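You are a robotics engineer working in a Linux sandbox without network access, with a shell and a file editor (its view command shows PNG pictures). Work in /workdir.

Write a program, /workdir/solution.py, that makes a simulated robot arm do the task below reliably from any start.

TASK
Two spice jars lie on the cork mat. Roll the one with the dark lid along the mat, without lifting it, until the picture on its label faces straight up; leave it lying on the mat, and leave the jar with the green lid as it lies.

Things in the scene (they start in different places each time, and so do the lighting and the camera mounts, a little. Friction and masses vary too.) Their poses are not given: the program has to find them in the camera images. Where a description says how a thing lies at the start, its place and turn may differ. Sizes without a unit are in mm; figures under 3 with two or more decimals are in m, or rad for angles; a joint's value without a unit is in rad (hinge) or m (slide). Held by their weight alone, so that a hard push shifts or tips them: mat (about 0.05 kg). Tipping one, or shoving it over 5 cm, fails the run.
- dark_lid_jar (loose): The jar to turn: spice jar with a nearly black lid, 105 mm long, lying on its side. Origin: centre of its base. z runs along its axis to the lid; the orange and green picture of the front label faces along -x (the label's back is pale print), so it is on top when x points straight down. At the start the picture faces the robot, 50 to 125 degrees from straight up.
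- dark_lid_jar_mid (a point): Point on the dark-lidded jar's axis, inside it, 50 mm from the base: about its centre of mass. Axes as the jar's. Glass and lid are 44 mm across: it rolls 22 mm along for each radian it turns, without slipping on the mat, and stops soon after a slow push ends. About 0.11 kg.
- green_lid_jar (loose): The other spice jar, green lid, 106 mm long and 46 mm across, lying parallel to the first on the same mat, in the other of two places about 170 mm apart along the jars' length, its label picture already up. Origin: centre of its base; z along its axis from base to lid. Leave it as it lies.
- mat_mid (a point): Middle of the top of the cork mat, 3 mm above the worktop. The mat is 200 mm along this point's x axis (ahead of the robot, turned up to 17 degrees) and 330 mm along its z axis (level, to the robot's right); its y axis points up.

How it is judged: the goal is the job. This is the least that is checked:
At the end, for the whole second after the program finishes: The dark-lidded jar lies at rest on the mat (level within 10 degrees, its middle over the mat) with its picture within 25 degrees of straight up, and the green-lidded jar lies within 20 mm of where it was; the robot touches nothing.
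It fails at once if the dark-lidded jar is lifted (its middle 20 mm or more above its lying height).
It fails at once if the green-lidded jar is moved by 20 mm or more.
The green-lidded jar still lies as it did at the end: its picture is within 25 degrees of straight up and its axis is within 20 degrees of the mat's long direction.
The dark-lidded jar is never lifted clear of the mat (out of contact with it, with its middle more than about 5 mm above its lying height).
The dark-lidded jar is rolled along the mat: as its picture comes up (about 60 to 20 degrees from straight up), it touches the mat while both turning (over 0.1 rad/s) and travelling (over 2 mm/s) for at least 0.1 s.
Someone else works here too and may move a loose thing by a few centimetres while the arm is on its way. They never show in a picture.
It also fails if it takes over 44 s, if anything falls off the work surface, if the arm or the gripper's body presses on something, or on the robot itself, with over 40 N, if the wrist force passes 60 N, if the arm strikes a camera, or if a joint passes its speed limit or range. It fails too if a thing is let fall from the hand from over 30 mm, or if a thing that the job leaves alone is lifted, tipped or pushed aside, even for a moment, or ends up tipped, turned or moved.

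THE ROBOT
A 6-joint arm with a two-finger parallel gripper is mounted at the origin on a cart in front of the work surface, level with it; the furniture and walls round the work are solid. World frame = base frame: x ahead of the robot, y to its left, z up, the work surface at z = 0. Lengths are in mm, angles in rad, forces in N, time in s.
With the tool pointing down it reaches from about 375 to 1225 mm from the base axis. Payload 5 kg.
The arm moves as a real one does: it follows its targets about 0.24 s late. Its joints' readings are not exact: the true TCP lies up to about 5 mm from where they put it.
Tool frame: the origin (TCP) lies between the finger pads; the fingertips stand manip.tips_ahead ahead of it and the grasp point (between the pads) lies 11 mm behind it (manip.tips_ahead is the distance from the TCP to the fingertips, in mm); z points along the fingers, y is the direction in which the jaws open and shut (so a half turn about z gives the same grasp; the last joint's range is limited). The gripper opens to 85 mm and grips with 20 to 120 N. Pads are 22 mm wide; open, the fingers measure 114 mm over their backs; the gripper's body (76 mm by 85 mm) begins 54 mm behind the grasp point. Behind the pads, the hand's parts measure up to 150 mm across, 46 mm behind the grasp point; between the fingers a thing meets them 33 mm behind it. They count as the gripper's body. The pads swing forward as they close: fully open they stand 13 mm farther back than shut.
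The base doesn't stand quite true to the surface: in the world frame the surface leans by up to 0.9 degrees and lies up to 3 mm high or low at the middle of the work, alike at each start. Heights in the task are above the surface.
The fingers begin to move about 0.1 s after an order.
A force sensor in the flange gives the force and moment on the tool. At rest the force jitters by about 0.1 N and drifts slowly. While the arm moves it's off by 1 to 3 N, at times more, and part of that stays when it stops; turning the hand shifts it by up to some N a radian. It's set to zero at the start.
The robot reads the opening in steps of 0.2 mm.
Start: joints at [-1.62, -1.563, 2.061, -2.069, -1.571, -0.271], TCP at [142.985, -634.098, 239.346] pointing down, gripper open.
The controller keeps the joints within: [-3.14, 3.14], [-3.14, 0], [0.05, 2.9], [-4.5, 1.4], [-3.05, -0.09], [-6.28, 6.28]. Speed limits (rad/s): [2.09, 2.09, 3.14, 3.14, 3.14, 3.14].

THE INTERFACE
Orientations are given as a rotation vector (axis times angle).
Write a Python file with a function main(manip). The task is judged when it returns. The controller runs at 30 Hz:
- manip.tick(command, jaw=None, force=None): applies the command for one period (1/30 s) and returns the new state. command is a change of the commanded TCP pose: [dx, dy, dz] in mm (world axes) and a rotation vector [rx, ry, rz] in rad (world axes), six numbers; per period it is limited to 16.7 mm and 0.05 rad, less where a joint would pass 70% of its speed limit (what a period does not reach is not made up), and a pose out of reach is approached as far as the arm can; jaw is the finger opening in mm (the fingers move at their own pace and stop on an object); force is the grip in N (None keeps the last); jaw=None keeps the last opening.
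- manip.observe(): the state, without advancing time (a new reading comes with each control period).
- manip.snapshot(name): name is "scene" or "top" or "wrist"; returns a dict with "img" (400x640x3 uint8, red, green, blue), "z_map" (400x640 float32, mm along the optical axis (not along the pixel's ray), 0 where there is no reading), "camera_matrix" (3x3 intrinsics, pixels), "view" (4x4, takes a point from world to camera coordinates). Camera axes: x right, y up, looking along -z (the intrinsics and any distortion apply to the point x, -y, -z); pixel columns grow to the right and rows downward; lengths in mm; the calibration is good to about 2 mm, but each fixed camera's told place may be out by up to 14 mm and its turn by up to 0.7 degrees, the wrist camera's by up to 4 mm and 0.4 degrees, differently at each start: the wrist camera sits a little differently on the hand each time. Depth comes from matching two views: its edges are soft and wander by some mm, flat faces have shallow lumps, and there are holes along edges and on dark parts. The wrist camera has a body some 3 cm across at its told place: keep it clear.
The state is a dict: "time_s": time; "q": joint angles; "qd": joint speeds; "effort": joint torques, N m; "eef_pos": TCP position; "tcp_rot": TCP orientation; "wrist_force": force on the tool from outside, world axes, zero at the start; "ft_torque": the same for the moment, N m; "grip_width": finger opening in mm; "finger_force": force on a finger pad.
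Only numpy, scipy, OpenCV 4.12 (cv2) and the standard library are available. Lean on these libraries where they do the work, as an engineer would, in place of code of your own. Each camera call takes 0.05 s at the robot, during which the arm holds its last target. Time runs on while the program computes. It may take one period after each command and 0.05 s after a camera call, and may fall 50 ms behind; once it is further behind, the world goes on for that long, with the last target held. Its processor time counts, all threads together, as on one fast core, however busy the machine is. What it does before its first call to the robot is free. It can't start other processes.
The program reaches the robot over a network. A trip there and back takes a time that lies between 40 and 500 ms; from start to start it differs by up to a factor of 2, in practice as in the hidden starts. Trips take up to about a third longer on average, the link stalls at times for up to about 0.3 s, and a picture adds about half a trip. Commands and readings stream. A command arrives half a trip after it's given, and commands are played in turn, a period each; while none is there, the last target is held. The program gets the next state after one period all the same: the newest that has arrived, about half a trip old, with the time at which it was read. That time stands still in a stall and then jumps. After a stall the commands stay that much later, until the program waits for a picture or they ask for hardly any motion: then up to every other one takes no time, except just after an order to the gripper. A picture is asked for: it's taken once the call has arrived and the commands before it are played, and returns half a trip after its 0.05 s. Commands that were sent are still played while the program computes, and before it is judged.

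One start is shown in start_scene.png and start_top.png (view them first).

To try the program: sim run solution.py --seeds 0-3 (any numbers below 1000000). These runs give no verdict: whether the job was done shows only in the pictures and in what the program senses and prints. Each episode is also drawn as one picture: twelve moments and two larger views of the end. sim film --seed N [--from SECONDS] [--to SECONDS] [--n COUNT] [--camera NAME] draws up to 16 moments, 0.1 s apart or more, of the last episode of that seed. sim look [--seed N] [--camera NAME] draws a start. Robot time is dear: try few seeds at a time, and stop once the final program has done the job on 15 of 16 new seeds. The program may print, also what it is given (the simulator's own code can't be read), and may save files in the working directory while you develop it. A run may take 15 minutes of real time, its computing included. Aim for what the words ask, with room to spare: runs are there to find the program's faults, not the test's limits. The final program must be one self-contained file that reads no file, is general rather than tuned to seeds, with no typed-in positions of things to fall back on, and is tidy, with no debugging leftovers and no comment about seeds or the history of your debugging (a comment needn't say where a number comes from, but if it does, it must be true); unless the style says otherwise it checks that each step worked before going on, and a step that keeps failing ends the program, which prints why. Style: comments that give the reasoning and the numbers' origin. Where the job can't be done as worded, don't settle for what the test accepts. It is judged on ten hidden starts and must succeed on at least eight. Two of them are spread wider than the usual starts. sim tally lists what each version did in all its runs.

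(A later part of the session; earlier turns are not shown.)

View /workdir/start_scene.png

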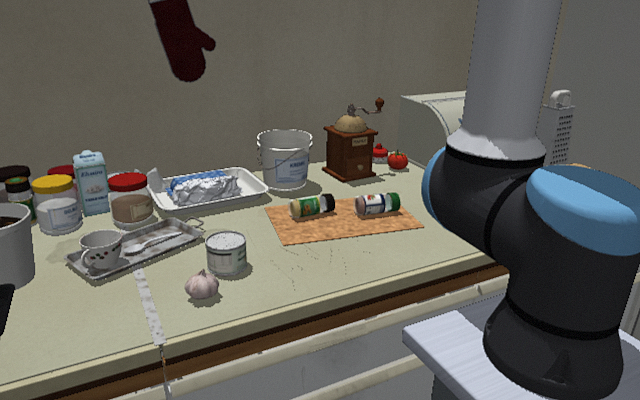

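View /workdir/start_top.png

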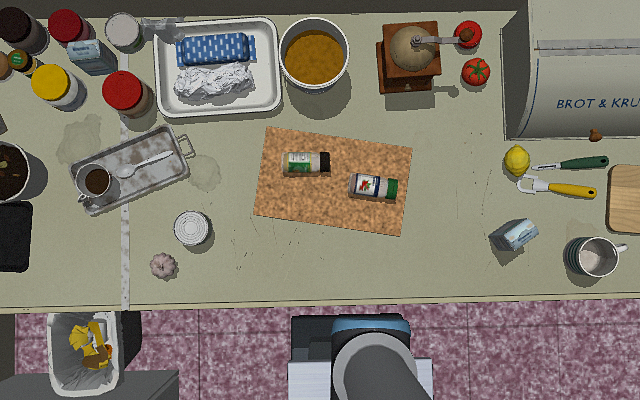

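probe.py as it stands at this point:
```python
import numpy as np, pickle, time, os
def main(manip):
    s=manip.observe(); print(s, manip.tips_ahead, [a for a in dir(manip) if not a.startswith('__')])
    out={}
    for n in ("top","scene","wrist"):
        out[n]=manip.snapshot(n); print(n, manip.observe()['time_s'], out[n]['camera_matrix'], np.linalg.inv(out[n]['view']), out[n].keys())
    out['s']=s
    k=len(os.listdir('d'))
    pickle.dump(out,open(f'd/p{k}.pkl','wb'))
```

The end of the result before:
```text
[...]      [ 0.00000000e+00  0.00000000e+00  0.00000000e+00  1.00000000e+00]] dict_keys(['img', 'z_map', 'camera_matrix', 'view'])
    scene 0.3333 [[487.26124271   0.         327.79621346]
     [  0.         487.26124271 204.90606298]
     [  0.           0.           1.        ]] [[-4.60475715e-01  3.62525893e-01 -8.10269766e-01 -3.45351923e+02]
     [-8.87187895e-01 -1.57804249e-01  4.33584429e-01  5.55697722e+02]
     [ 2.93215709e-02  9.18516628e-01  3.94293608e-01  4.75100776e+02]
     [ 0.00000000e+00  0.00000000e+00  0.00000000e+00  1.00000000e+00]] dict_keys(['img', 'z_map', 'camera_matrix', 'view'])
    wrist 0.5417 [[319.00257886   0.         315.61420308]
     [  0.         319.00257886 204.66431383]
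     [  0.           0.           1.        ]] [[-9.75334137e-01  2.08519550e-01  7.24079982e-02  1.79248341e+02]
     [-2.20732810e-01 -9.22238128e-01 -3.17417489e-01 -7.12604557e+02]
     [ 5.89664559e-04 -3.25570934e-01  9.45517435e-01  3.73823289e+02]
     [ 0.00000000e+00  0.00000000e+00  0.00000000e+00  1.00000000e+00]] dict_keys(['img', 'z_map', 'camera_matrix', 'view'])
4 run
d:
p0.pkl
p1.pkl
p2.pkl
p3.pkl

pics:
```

```bash
cd /workdir; cat > v.py <<'E'
import pickle,cv2,numpy as np
rows=[]
def cloud(s):
    K=s['camera_matrix'];z=s['z_map'];v,u=np.indices(z.shape)
    P=np.stack([(u-K[0,2])/K[0,0]*z,-(v-K[1,2])/K[1,1]*z,-z],-1);T=np.linalg.inv(s['view'])
    return P@T[:3,:3].T+T[:3,3]
for k in range(4):
    d=pickle.load(open(f'd/p{k}.pkl','rb'))
    t=d['top'];P=cloud(t)
    h=cv2.applyColorMap(np.clip((P[...,2]+20)*3,0,255).astype(np.uint8),cv2.COLORMAP_JET);h[t['z_map']==0]=0
    c=lambda a:cv2.resize(a,None,fx=2,fy=2,interpolation=cv2.INTER_CUBIC)
    rows.append(np.hstack([c(t['img'][90:270,200:460,::-1]),c(h[90:270,200:460]),c(d['scene']['img'][120:300,210:470,::-1])]))
cv2.imwrite('a.png',np.vstack(rows))
cv2.imwrite('b.png',d['wrist']['img'][...,::-1])
E
python3 v.py
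```

View /workdir/a.png

View /workdir/b.png

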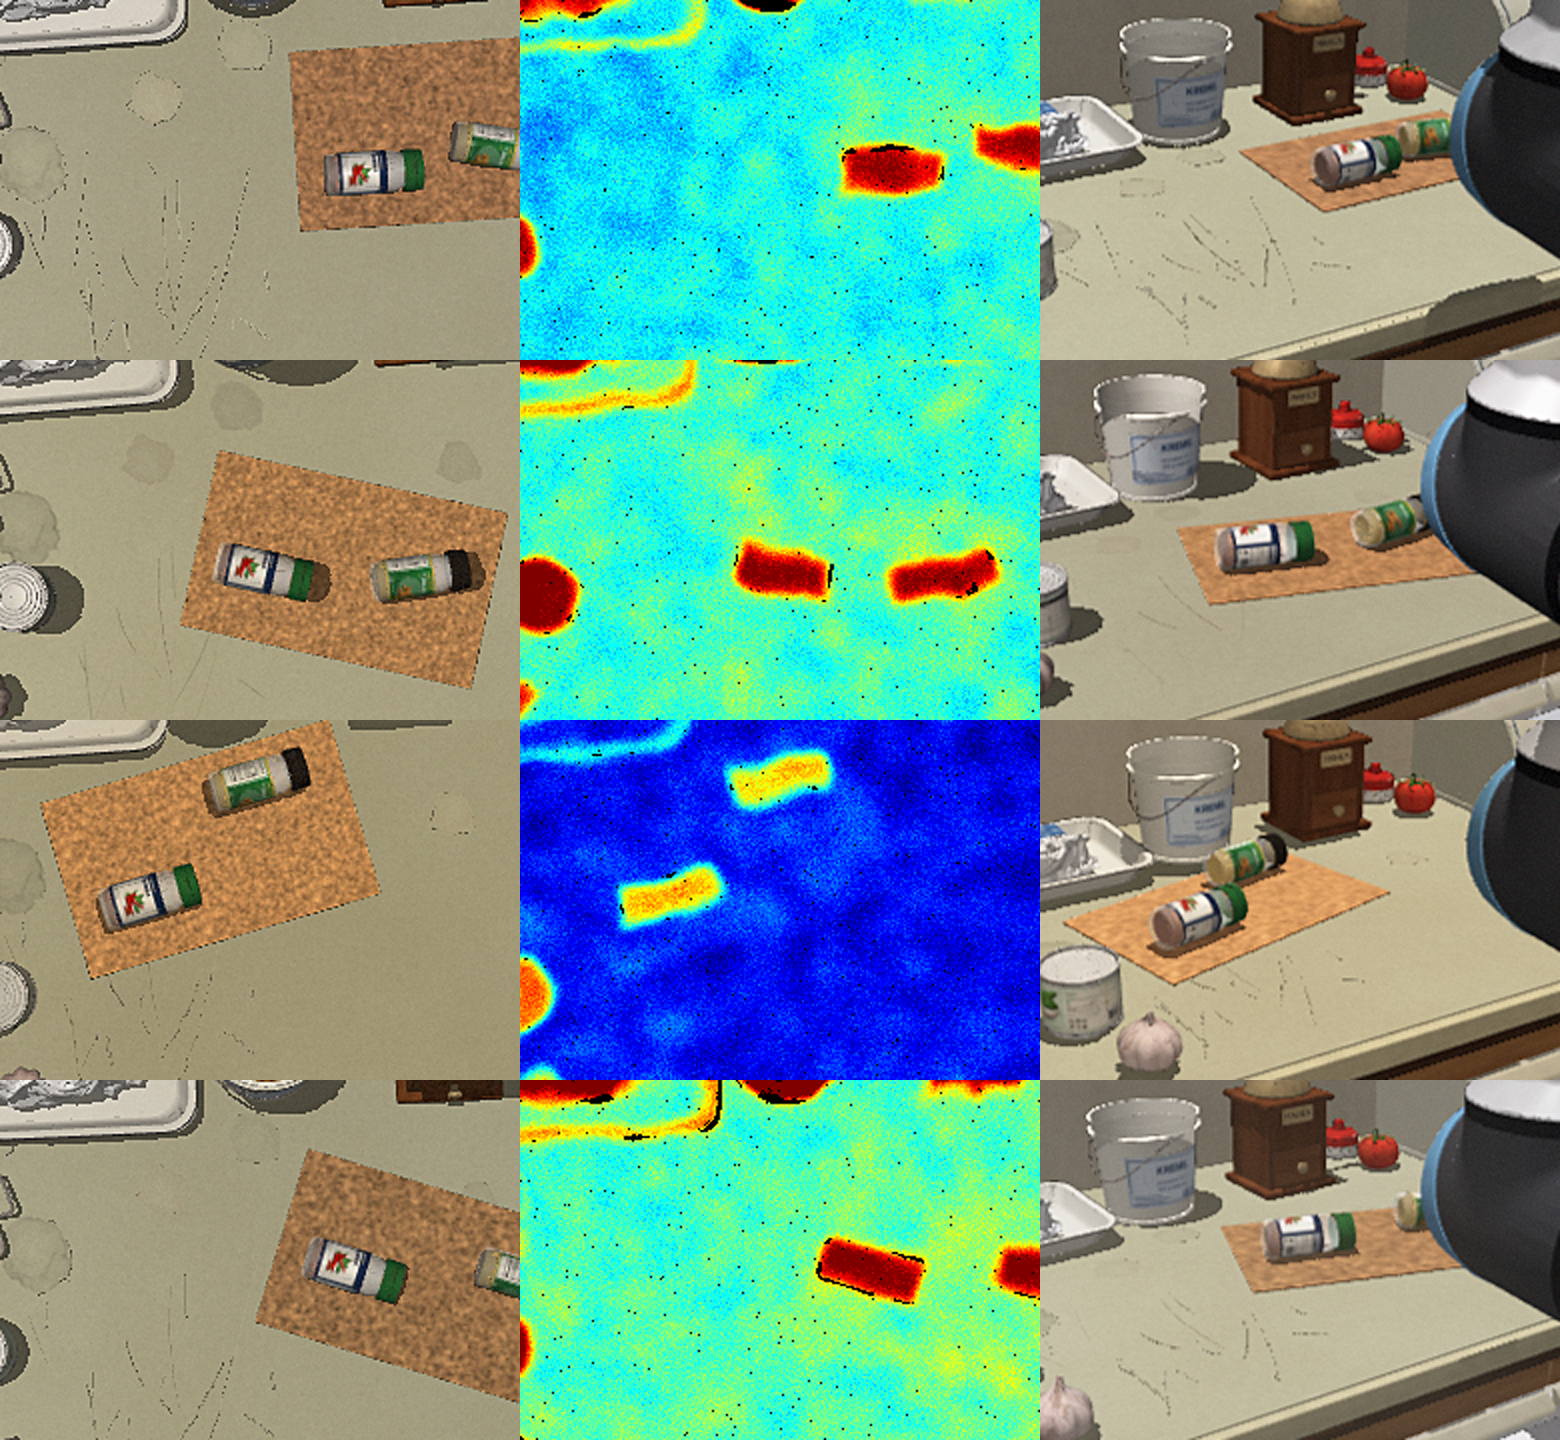

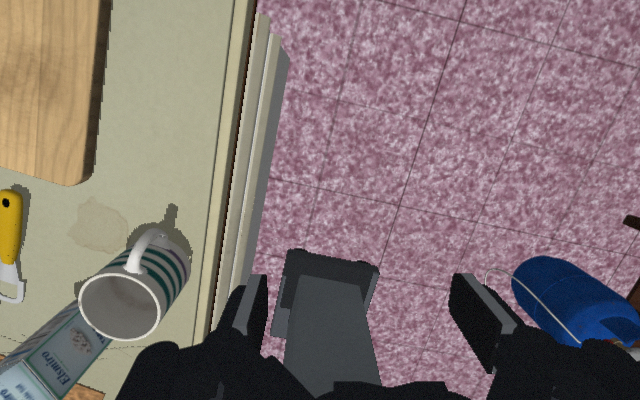

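```bash
cd /workdir; cat > v2.py <<'E'
import pickle,cv2,numpy as np
from v import cloud
rows=[]
for k in range(4):
    d=pickle.load(open(f'd/p{k}.pkl','rb'))
    t=d['top'];P=cloud(t)
    hsv=cv2.cvtColor(cv2.GaussianBlur(t['img'],(0,0),1.2),cv2.COLOR_RGB2HSV)
    m=(hsv[...,0]>=6)&(hsv[...,0]<=19)&(hsv[...,1]>95)
    z0=np.median(P[120:280,150:500,2])
    h=cv2.applyColorMap(np.clip((P[...,2]-z0),0,255).astype(np.uint8),cv2.COLORMAP_JET);h[t['z_map']==0]=0
    im=t['img'][...,::-1].copy()
    rows.append(np.hstack([im,h,np.repeat(m[...,None],3,2).astype(np.uint8)*255]))
    print(z0,np.percentile(hsv[m],[5,50,95],axis=0).tolist(),np.median(hsv[250:280,250:300],axis=(0,1)),hsv[150:200,620:].mean((0,1)))
    ok=(t['z_map']>0)&(P[...,0]>330)&(P[...,0]<900)
    print(np.percentile(P[ok][:,2]-z0,[99,99.9,100]))
cv2.imwrite('a.png',np.vstack(rows))
E
python3 v2.py
```

View /workdir/a.png

```text
13.607294231053515 [[11.0, 103.0, 31.0], [14.0, 135.0, 143.0], [19.0, 228.0, 170.0]] [ 24.  54. 165.] [ 21.502  82.751 148.15 ]
[199.36548855 204.29073429 213.51069117]
17.348216946457796 [[10.0, 108.0, 31.0], [15.0, 144.0, 155.0], [19.0, 233.0, 183.0]] [ 24.  62. 171.] [ 19.262  99.87  168.474]
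[195.02792595 199.30098386 208.92395453]
-8.681426310637221 [[11.0, 111.0, 32.0], [15.0, 150.0, 163.0], [19.0, 234.0, 194.0]] [ 23.  70. 159.] [ 18.759 108.54  169.035]
[193.00396725 197.27859531 206.81183673]
20.151951762217436 [[10.0, 105.0, 31.0], [15.0, 135.0, 137.0], [19.0, 228.0, 164.0]] [ 24.  57. 164.] [ 27.672  68.362 136.223]
[194.12286374 198.04052584 214.11627953]
```

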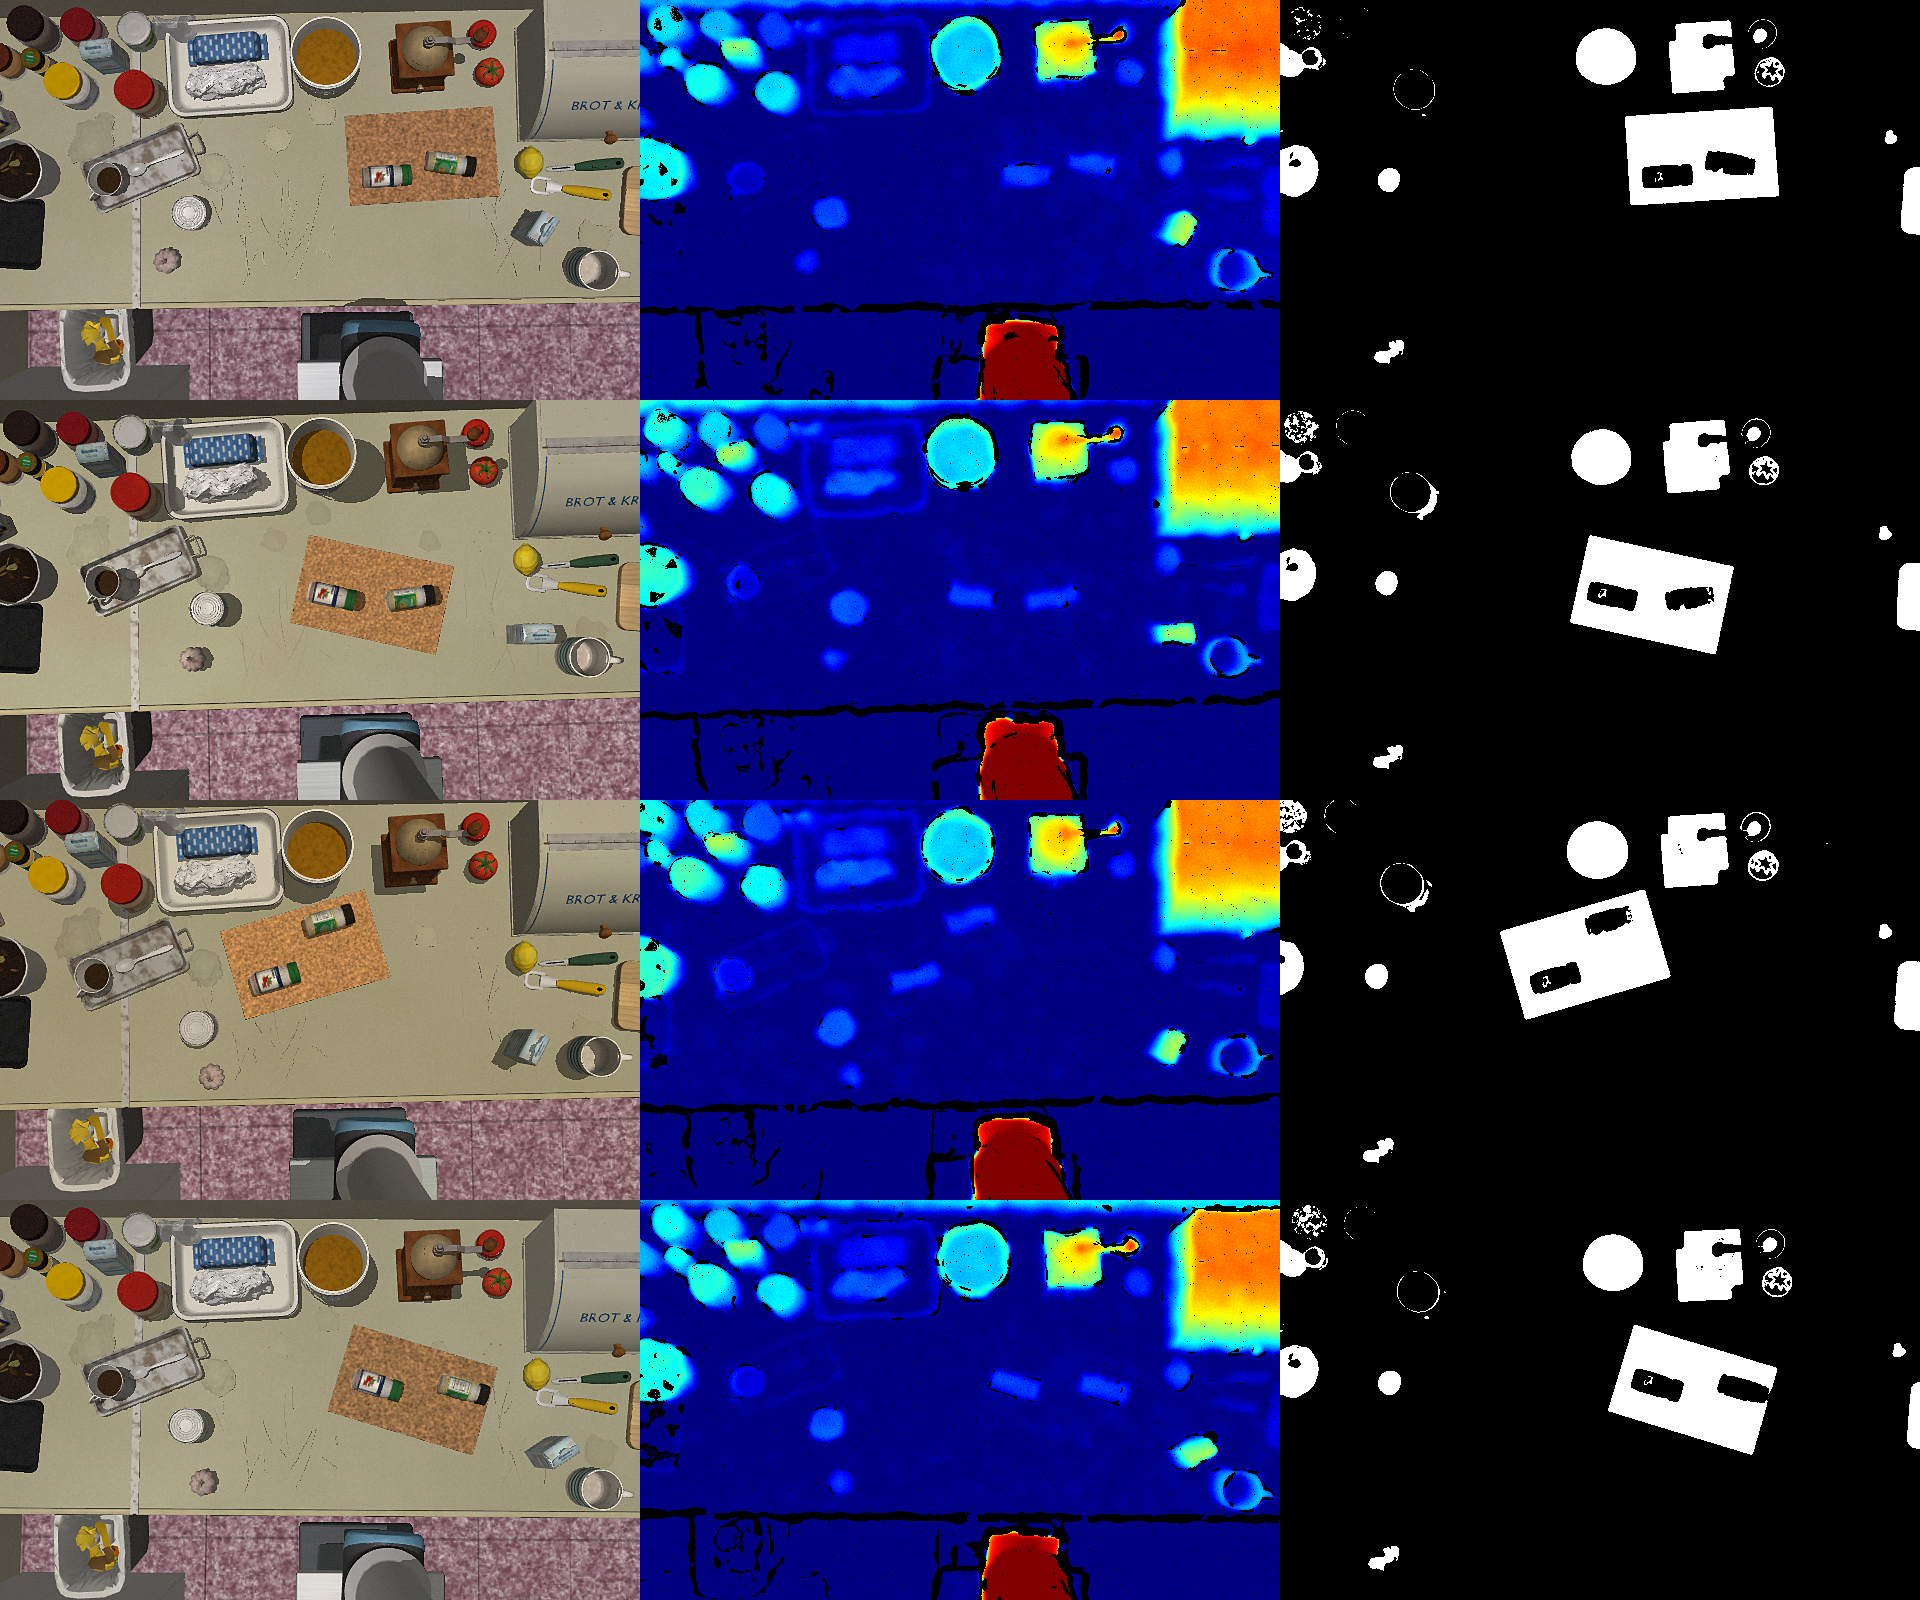

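```bash
cd /workdir; cat > lib.py <<'E'
import cv2
import numpy as np
from scipy.optimize import least_squares
from scipy.spatial.transform import Rotation as Rot
cv2.setNumThreads(1)
UP=np.array([0,0,1.])
def cloud(s):
    K=s['camera_matrix'];z=s['z_map'];v,u=np.indices(z.shape)
    P=np.stack([(u-K[0,2])/K[0,0]*z,-(v-K[1,2])/K[1,1]*z,-z],-1);T=np.linalg.inv(s['view'])
    return P@T[:3,:3].T+T[:3,3]
def coarse(t):
    P=cloud(t);ok=t['z_map']>0
    hsv=cv2.cvtColor(cv2.GaussianBlur(t['img'],(0,0),1.2),cv2.COLOR_RGB2HSV)
    m=(hsv[...,0]>=6)&(hsv[...,0]<=19)&(hsv[...,1]>95)
    n,l,st,_=cv2.connectedComponentsWithStats(m.astype(np.uint8))
    mat=l==1+np.argmax(st[1:,4])
    z0=np.median(P[mat&ok][:,2])
    hull=cv2.fillConvexPoly(np.zeros(m.shape,np.uint8),cv2.convexHull(cv2.findNonZero(mat.astype(np.uint8))),1)>0
    n,l,st,_=cv2.connectedComponentsWithStats((hull&ok&(P[...,2]>z0+22)).astype(np.uint8))
    out=[]
    for i in 1+np.argsort(-st[1:,4])[:2]:
        p=P[l==i][:,:2];c=p.mean(0);a=np.linalg.svd(p-c,full_matrices=False)[2][0]
        if a[1]>0:a=-a
        s=(p-c)@a;col=t['img'][l==i][s>35].astype(float);col=np.median(col,0)
        out.append((col[1]-col[0],c,a))
    out.sort(key=lambda o:o[0]);print(out)
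    return out[0][1:]
class Arm:
    def __init__(s,m):
        s.m=m;s.st=m.observe();s.p=s.st['eef_pos'].copy();s.R=Rot.from_rotvec(s.st['tcp_rot']);s.log=[]
    def tick(s,c,**k):
        s.st=s.m.tick(c,**k);s.log.append(np.r_[s.st['time_s'],s.st['eef_pos'],s.st['wrist_force'],s.st['grip_width']])
    def move(s,p,R=None,v=250,w=.9,jaw=None):
        R=R or s.R;d=p-s.p;r=(R*s.R.inv()).as_rotvec()
        n=max(6,int(30*1.5*max(np.linalg.norm(d)/v,np.linalg.norm(r)/w))+1)
        u=np.linspace(0,1,n+1);u=np.diff(u*u*(3-2*u))
        for k in u:s.tick(np.r_[d*k,r*k],jaw=jaw)
        s.p=np.array(p,float);s.R=R
    def settle(s):
        for i in range(45):
            s.tick(np.zeros(6))
            if np.linalg.norm(s.st['eef_pos']-s.p)<.7:break
        print('settle',i,s.st['time_s'],(s.st['eef_pos']-s.p).round(2),(Rot.from_rotvec(s.st['tcp_rot'])*s.R.inv()).as_rotvec().round(3))
def hand(f):
    x=-f;z=-UP
    return Rot.from_matrix(np.c_[x,np.cross(z,x),z])
E
cat > tail.py <<'E'
import pickle,os
def main(manip):
    A=Arm(manip);sh=[manip.snapshot('top')]
    c,a=coarse(sh[0]);c=np.r_[c,0];a=np.r_[a,0];f=np.cross(UP,a)
    A.move(c+f*40+UP*260,hand(f),v=400,w=1.0);
    for off,z in((60,130),(-20,130),(-45,80)):
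        A.move(c+f*off+UP*z);A.settle();sh.append(manip.snapshot('wrist'))
    A.move(c-f*55+UP*24,jaw=50);A.settle();sh.append(manip.snapshot('wrist'))
    A.log=[]
    for i in range(3):
        A.move(c+f*(-15+20*i)+UP*24,v=25);A.settle();sh.append(manip.snapshot('wrist'))
    print(np.array(A.log)[::8].round(1).tolist())
    A.move(A.p-f*15);A.move(A.p+UP*100+f*0);A.move(A.p+f*80);A.settle();sh.append(manip.snapshot('wrist'))
    pickle.dump(sh,open(f'd/w{len(os.listdir("d"))}.pkl','wb'))
E
cat lib.py tail.py > probe.py; sim run probe.py --seeds 1; ls d pics
```

```text
seed 1: stopped at 17.92 s: the force at the wrist passed 60 N (17.92 s)
  peaks (forces smoothed over 0.04 s; joint_speed as a share of its limit): {'wrist_N': 75.29, 'joint_speed': 0.47}
  printed:
    [(np.float64(-7.0), array([658.40127851,  80.08592814]), array([ 0.24032871, -0.97069156])), (np.float64(48.0), array([534.77945956, 198.93536138]), array([ 0.2634857, -0.9646633]))]
    settle 20 5.075 [-0.12 -0.03  0.62] [ 0.  0. -0.]
    settle 20 6.625 [0.51 0.12 0.02] [-0. -0. -0.]
    settle 19 7.9333 [0.3  0.08 0.61] [ 0.  0. -0.]
    settle 19 9.25 [0.09 0.03 0.58] [ 0.  0. -0.]
    settle 8 12.2 [-0.62 -0.15 -0.  ] [-0. -0.  0.]
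    settle 10 14.075 [-0.57 -0.15  0.  ] [-0. -0.  0.]
    settle 13 16.0417 [-0.66 -0.05 -0.21] [-0.     0.001 -0.   ]
    [[9.5, 605.0, 66.9, 24.1, -7.7, 1.1, 0.2, 50.1], [9.8, 605.0, 66.9, 24.0, -7.5, 1.1, 0.4, 50.1], [10.1, 606.0, 67.1, 24.0, -7.4, 1.2, 0.2, 50.1], [10.3, 608.2, 67.7, 24.0, -7.5, 0.7, 0.3, 50.1], [10.6, 613.2, 68.9, 24.0, -7.2, 0.9, -0.6, 50.1], [10.9, 618.5, 70.2, 24.0, -7.9, 1.2, 0.2, 50.1], [11.1, 624.6, 71.7, 24.0, -7.9, 1.3, -0.1, 50.1], [11.4, 631.5, 73.4, 24.0, -7.6, 1.1, -0.4, 50.1], [11.6, 636.0, 74.5, 24.0, -8.0, 0.7, 0.0, 50.1], [12.0, 641.1, 75.8, 24.0, -7.9, 0.7, 0.2, 50.1], [12.2, 643.2, 76.3, 24.0, -7.8, 1.1, -0.1, 50.1], [12.7, 643.8, 76.5, 24.0, -7.9, 0.8, 0.6, 50.1], [13.0, 644.9, 76.7, 24.0, -8.2, 0.5, 0.3, 50.1], [13.3, 648.6, 77.7, 24.0, -7.9, 1.3, 0.1, 50.1], [13.6, 654.5, 79.1, 24.0, -7.9, 1.3, 0.4, 50.1], [13.8, 659.8, 80.4, 24.0, -7.5, 0.8, -0.4, 50.1], [14.1, 662.7, 81.1, 24.0, -7.8, 1.4, 0.0, 50.1], [14.6, 663.2, 81.3, 24.0, -8.2, 1.3, -0.1, 50.1], [14.9, 664.5, 81.6, 24.0, -8.1, 1.2, -0.0, 50.1], [15.2, 668.3, 82.5, 24.0, -8.4, 0.7, 0.0, 50.1], [15.4, 673.8, 83.9, 24.0, -7.8, 0.5, 0.5, 50.1], [15.7, 679.4, 85.3, 24.0, -8.1, 0.5, -0.6, 50.1], [16.0, 681.9, 86.0, 23.9, -11.5, 1.0, 0.7, 50.1]]
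seed 1 drawn, picture: /workdir/pics/film_5_1.png
1 run
d:
p0.pkl
p1.pkl
p2.pkl
p3.pkl

pics:
film_5_1.png
```

View /workdir/pics/film_5_1.png

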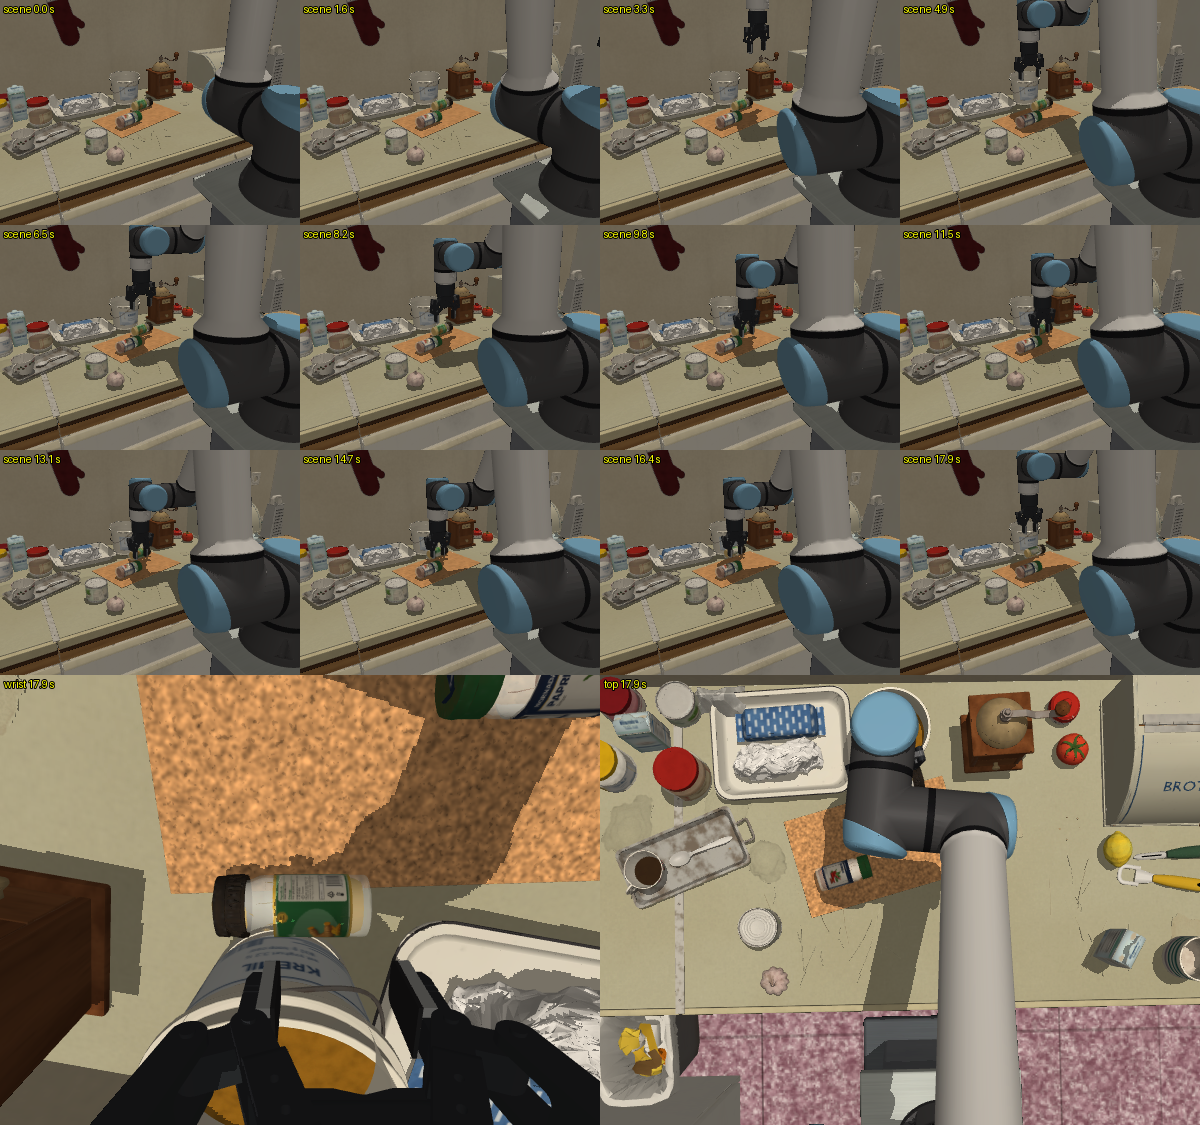

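```bash
cd /workdir; cat > tail.py <<'E'
import pickle,os
def main(manip):
    A=Arm(manip);sh=[manip.snapshot('top')]
    c,a=coarse(sh[0]);c=np.r_[c,0];a=np.r_[a,0];f=np.cross(UP,a)
    def snap():
        A.settle();sh.append(manip.snapshot('wrist'));sh[-1]['st']=A.st
    A.move(c+UP*260,hand(f),v=400,w=1.0);
    for off,z in ((0,150),(0,90),(-45,110)):
        A.move(c+f*off+UP*z);snap()
    A.move(c-f*55+UP*100,jaw=50)
    A.move(c-f*55+UP*24);snap()
    for i in range(3):
        p=c+f*(-15+18*i)+UP*24
        A.move(p,v=25);snap()
        A.move(p-f*12);A.move(p-f*12+UP*60);A.move(p+UP*100+f*20,jaw=85);snap()
        if i<2:A.move(p-f*12+UP*70,jaw=50);A.move(p-f*12)
    pickle.dump(sh,open(f'd/w{int(c[0])}.pkl','wb'))
E
cat lib.py tail.py > probe.py; sim run probe.py --seeds 0; ls d pics
cat > v3.py <<'E'
import pickle,cv2,numpy as np,glob
sh=pickle.load(open(glob.glob('d/w*')[0],'rb'))[1:]
ims=[s['img'][...,::-1] for s in sh];ims+=[ims[0]*0]*2
cv2.imwrite('a.png',np.vstack([np.hstack(ims[i:i+3]) for i in range(0,12,3)]))
E
python3 v3.py
```

View /workdir/a.png

```text
seed 0: ran (25.85 s)
  peaks (forces smoothed over 0.04 s; joint_speed as a share of its limit): {'wrist_N': 1.27, 'joint_speed': 0.47}
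  printed:
    [(np.float64(-5.0), array([ 549.46056646, -190.85787563]), array([-0.25184612, -0.96776729])), (np.float64(48.0), array([557.68840851,  -4.57326795]), array([-0.28195197, -0.95942852]))]
    settle 20 4.6333 [-0.01  0.    0.7 ] [ 0.  0. -0.]
    settle 20 6.0 [-0.02  0.01  0.67] [ 0.  0. -0.]
    settle 21 7.3333 [ 0.44 -0.12 -0.16] [-0. -0. -0.]
    settle 20 8.9667 [-0.01  0.    0.65] [ 0.  0. -0.]
    settle 8 11.9917 [-0.62  0.15  0.  ] [-0. -0. -0.]
    settle 20 13.8917 [-0.35  0.06 -0.53] [-0. -0.  0.]
    settle 10 17.0417 [-0.66  0.16  0.  ] [-0. -0. -0.]
    settle 21 18.9333 [-0.32  0.06 -0.49] [-0. -0.  0.]
    settle 9 22.075 [-0.5   0.12  0.  ] [-0. -0. -0.]
    settle 20 24.0083 [-0.32  0.06 -0.49] [-0. -0.  0.]
seed 0 drawn, picture: /workdir/pics/film_6_0.png
1 run
d:
p0.pkl
p1.pkl
p2.pkl
p3.pkl
w549.pkl

pics:
film_5_1.png
film_6_0.png
```

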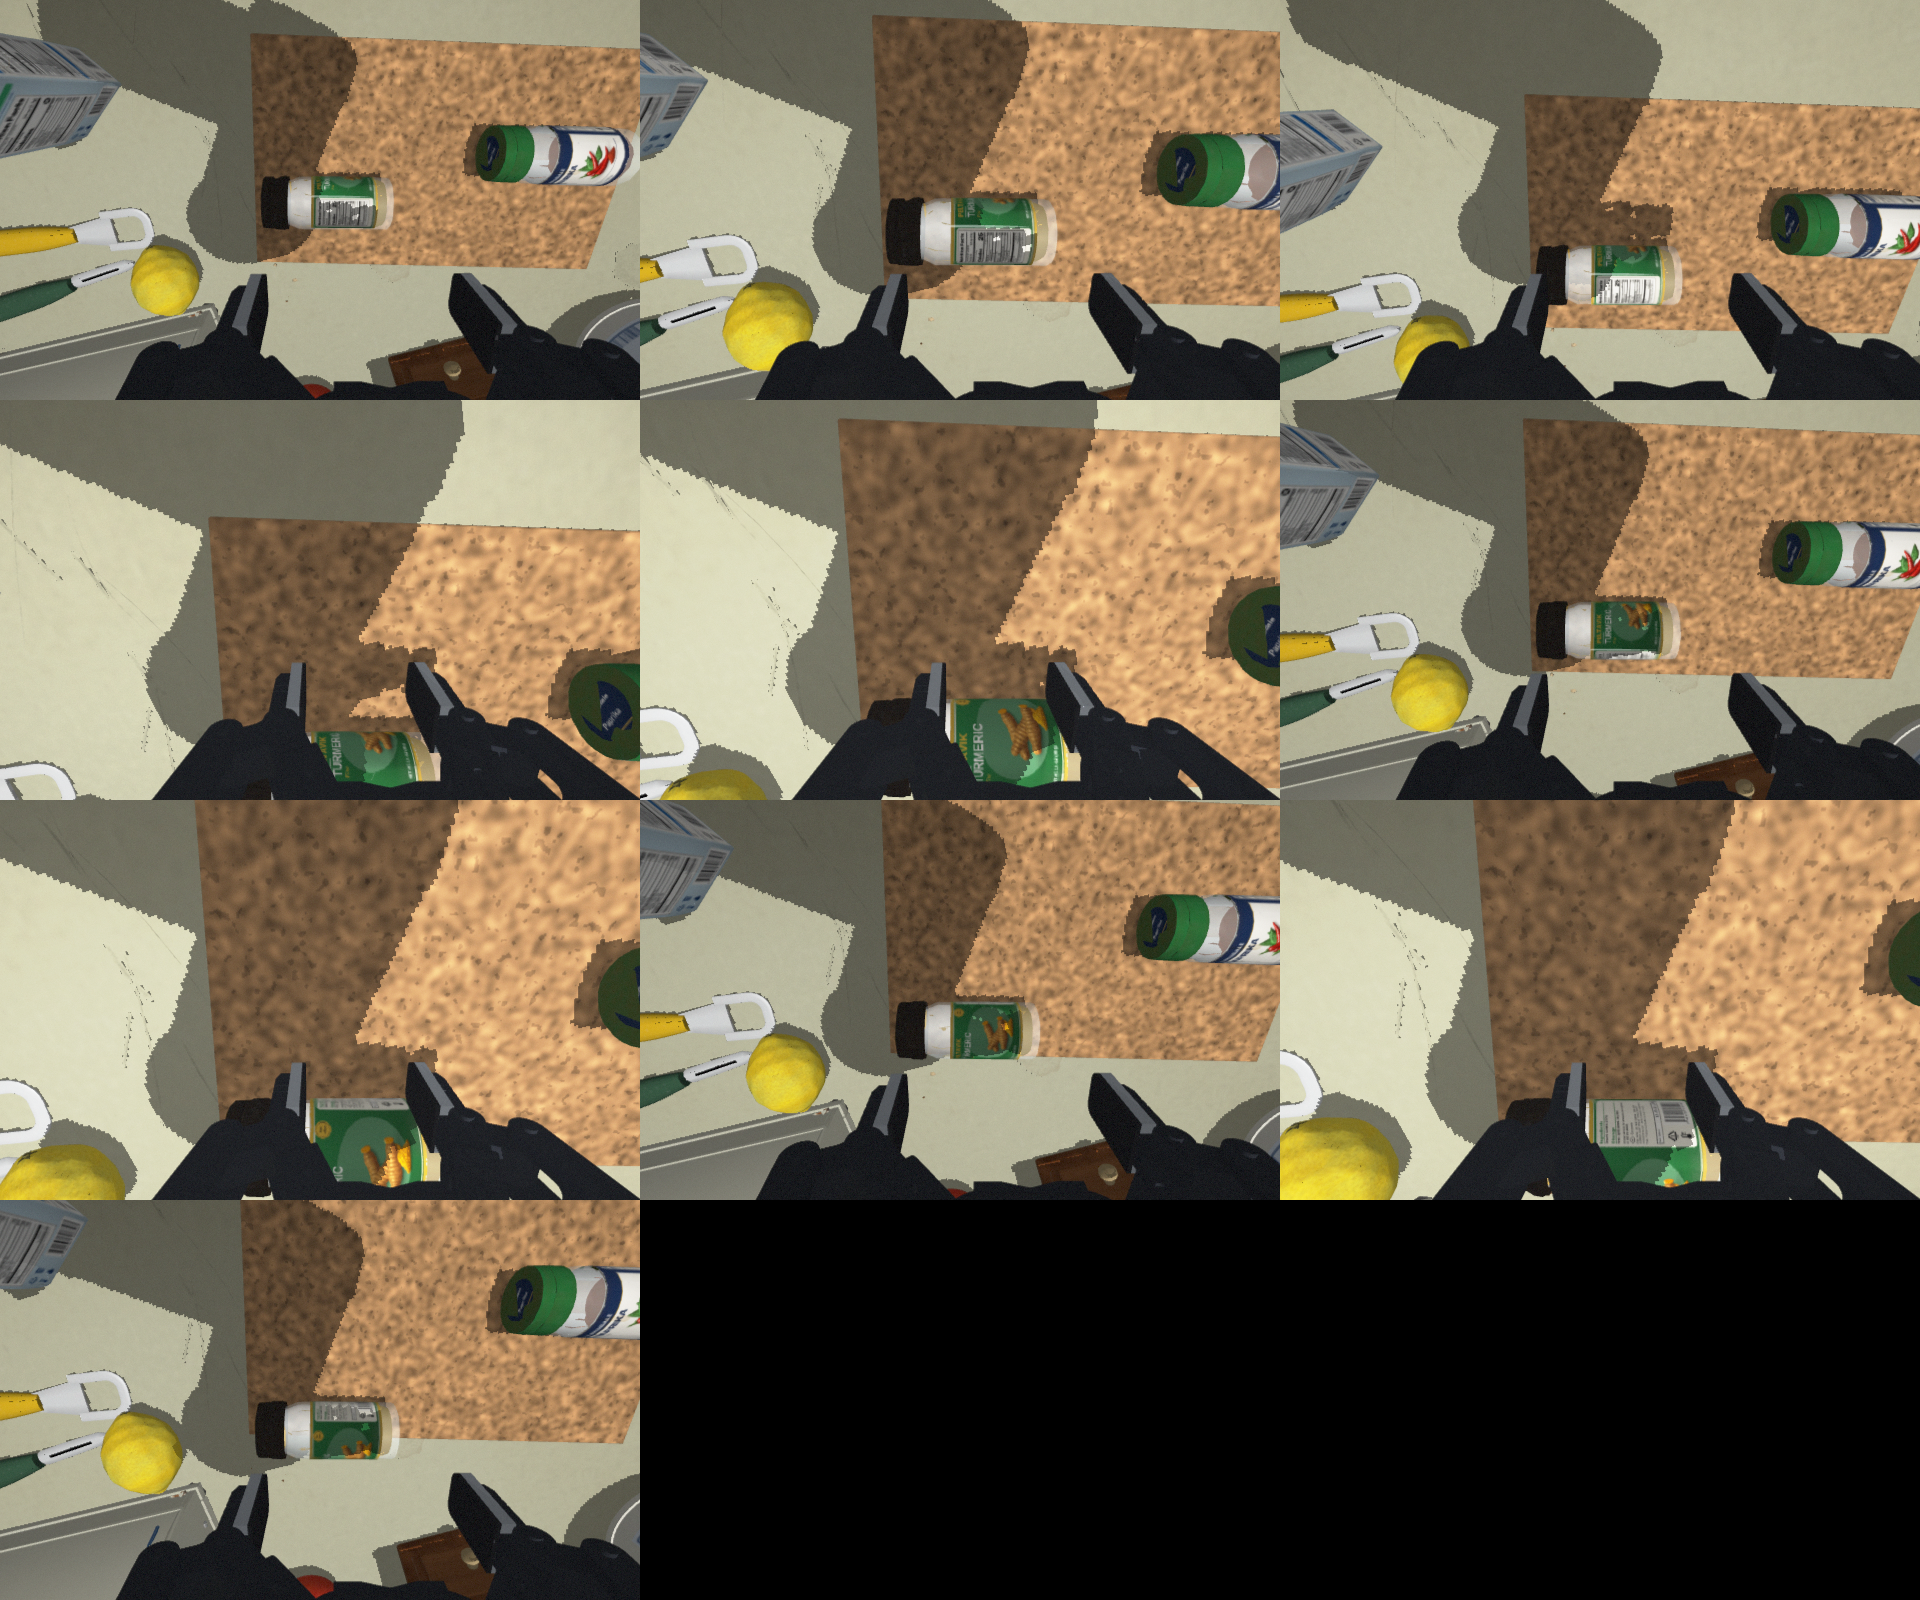

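```bash
cd /workdir; cat > v4.py <<'E'
from lib import *
import pickle,glob
sh=pickle.load(open('d/w549.pkl','rb'))
c,a=coarse(sh[0]);c=np.r_[c,22];a=np.r_[a,0]
rows=[];prof=[]
for k in (1,2,3,6,8,10):
    s=sh[k];P=cloud(s);ok=s['z_map']>0
    hsv=cv2.cvtColor(cv2.GaussianBlur(s['img'],(0,0),1.2),cv2.COLOR_RGB2HSV)
    m=(hsv[...,0]>=6)&(hsv[...,0]<=19)&(hsv[...,1]>80)&ok&(abs(P[...,2])<12)
    p=P[m][::10];pl=least_squares(lambda w:np.c_[p[:,:2]-c[:2],np.ones(len(p))]@w-p[:,2],np.zeros(3),loss='soft_l1').x
    H=P[...,2]-((P[...,:2]-c[:2])@pl[:2]+pl[2])
    f=np.cross(UP,a)
    j=ok&(H>18)&(H<55)&(abs((P-c)@a)<70)&(abs((P-c)@f)<75)
    q=P[j];s0=(q-c)@a;print('ext',np.percentile(s0,[.5,99.5]))
    q=q[(s0>-40)&(s0<22)]
    def res(w,r=22):
        d=q-c;t=d@f-w[0]-w[1]*(d@a);h=d[:,2]-w[2]
        return np.hypot(t,h)-r
    t0=np.median((q-c)@f)
    w=least_squares(res,[t0,0,3],loss='soft_l1').x
    w2=least_squares(lambda w:res(w,w[3]),[t0,0,3,22],loss='soft_l1').x
    print(k,pl.round(3),w.round(2),res(w).std(),w2.round(2))
    cc=c+f*w[0]+UP*w[2];aa=a+w[1]*f;aa/=np.linalg.norm(aa);ff=np.cross(UP,aa)
    th=np.radians(np.arange(-130,90,.5))[None,:,None];ss=np.arange(60,-60,-.4)[:,None,None]
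    N=np.cos(th)*UP+np.sin(th)*ff;X=cc+ss*aa+22*N
    C=X@s['view'][:3,:3].T+s['view'][:3,3];K=s['camera_matrix']
    u=K[0,0]*C[...,0]/-C[...,2]+K[0,2];v=K[1,1]*C[...,1]/C[...,2]+K[1,2]
    im=cv2.remap(s['img'],u.astype('f4'),v.astype('f4'),cv2.INTER_CUBIC)[...,::-1].copy()
    e=np.linalg.inv(s['view'])[:3,3]-X;cos=(e*N).sum(-1)/np.linalg.norm(e,axis=-1);im[cos<0]//=3
    for d in range(-120,90,30):cv2.line(im,((d+130)*2,0),((d+130)*2,20),(0,0,255));cv2.putText(im,str(d),((d+130)*2,30),0,.4,(0,255,255))
    u0,v0=int(u.mean()),int(v.mean())
    h=cv2.applyColorMap(np.clip(H*5+20,0,255).astype(np.uint8),cv2.COLORMAP_JET);h[~ok]=0
    cr=lambda x:cv2.resize(x[v0-60:v0+60,u0-100:u0+100],(500,300))
    rows.append(np.hstack([im,cr(h),cr(s['img'][...,::-1])]))
cv2.imwrite('a.png',np.vstack(rows))
E
python3 v4.py
```

View /workdir/a.png

```text
[(np.float64(-5.0), array([ 549.46056646, -190.85787563]), array([-0.25184612, -0.96776729])), (np.float64(48.0), array([557.68840851,  -4.57326795]), array([-0.28195197, -0.95942852]))]
ext [-45.47692967  61.58339437]
1 [-5.000e-03 -1.300e-02  6.073e+00] [ 1.71 -0.02  6.55] 0.7365248266651304 [ 1.480e+00 -2.000e-02  7.270e+00  2.134e+01]
ext [-45.60066498  62.33636564]
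2 [-5.000e-03 -1.300e-02  5.974e+00] [ 1.6  -0.02  6.55] 0.6825396628272865 [ 1.560e+00 -2.000e-02  6.640e+00  2.192e+01]
ext [-46.2189593   59.92151936]
3 [-6.000e-03 -1.200e-02  6.099e+00] [ 1.65 -0.02  6.7 ] 0.7997001096729281 [ 1.830e+00 -2.000e-02  6.360e+00  2.233e+01]
ext [-44.43024747  61.44651027]
6 [-5.000e-03 -1.300e-02  6.057e+00] [ 2.027e+01 -2.000e-02  6.560e+00] 0.7606571053823304 [ 2.033e+01 -2.000e-02  6.430e+00  2.212e+01]
ext [-45.75127416  61.72759883]
8 [-5.000e-03 -1.300e-02  5.992e+00] [ 3.823e+01 -2.000e-02  6.510e+00] 0.7832932942567309 [ 3.833e+01 -2.000e-02  6.250e+00  2.224e+01]
ext [-43.79912645  61.97503571]
10 [-5.000e-03 -1.300e-02  5.894e+00] [ 5.623e+01 -2.000e-02  6.430e+00] 0.6998161216495056 [ 5.612e+01 -2.000e-02  6.680e+00  2.176e+01]
```

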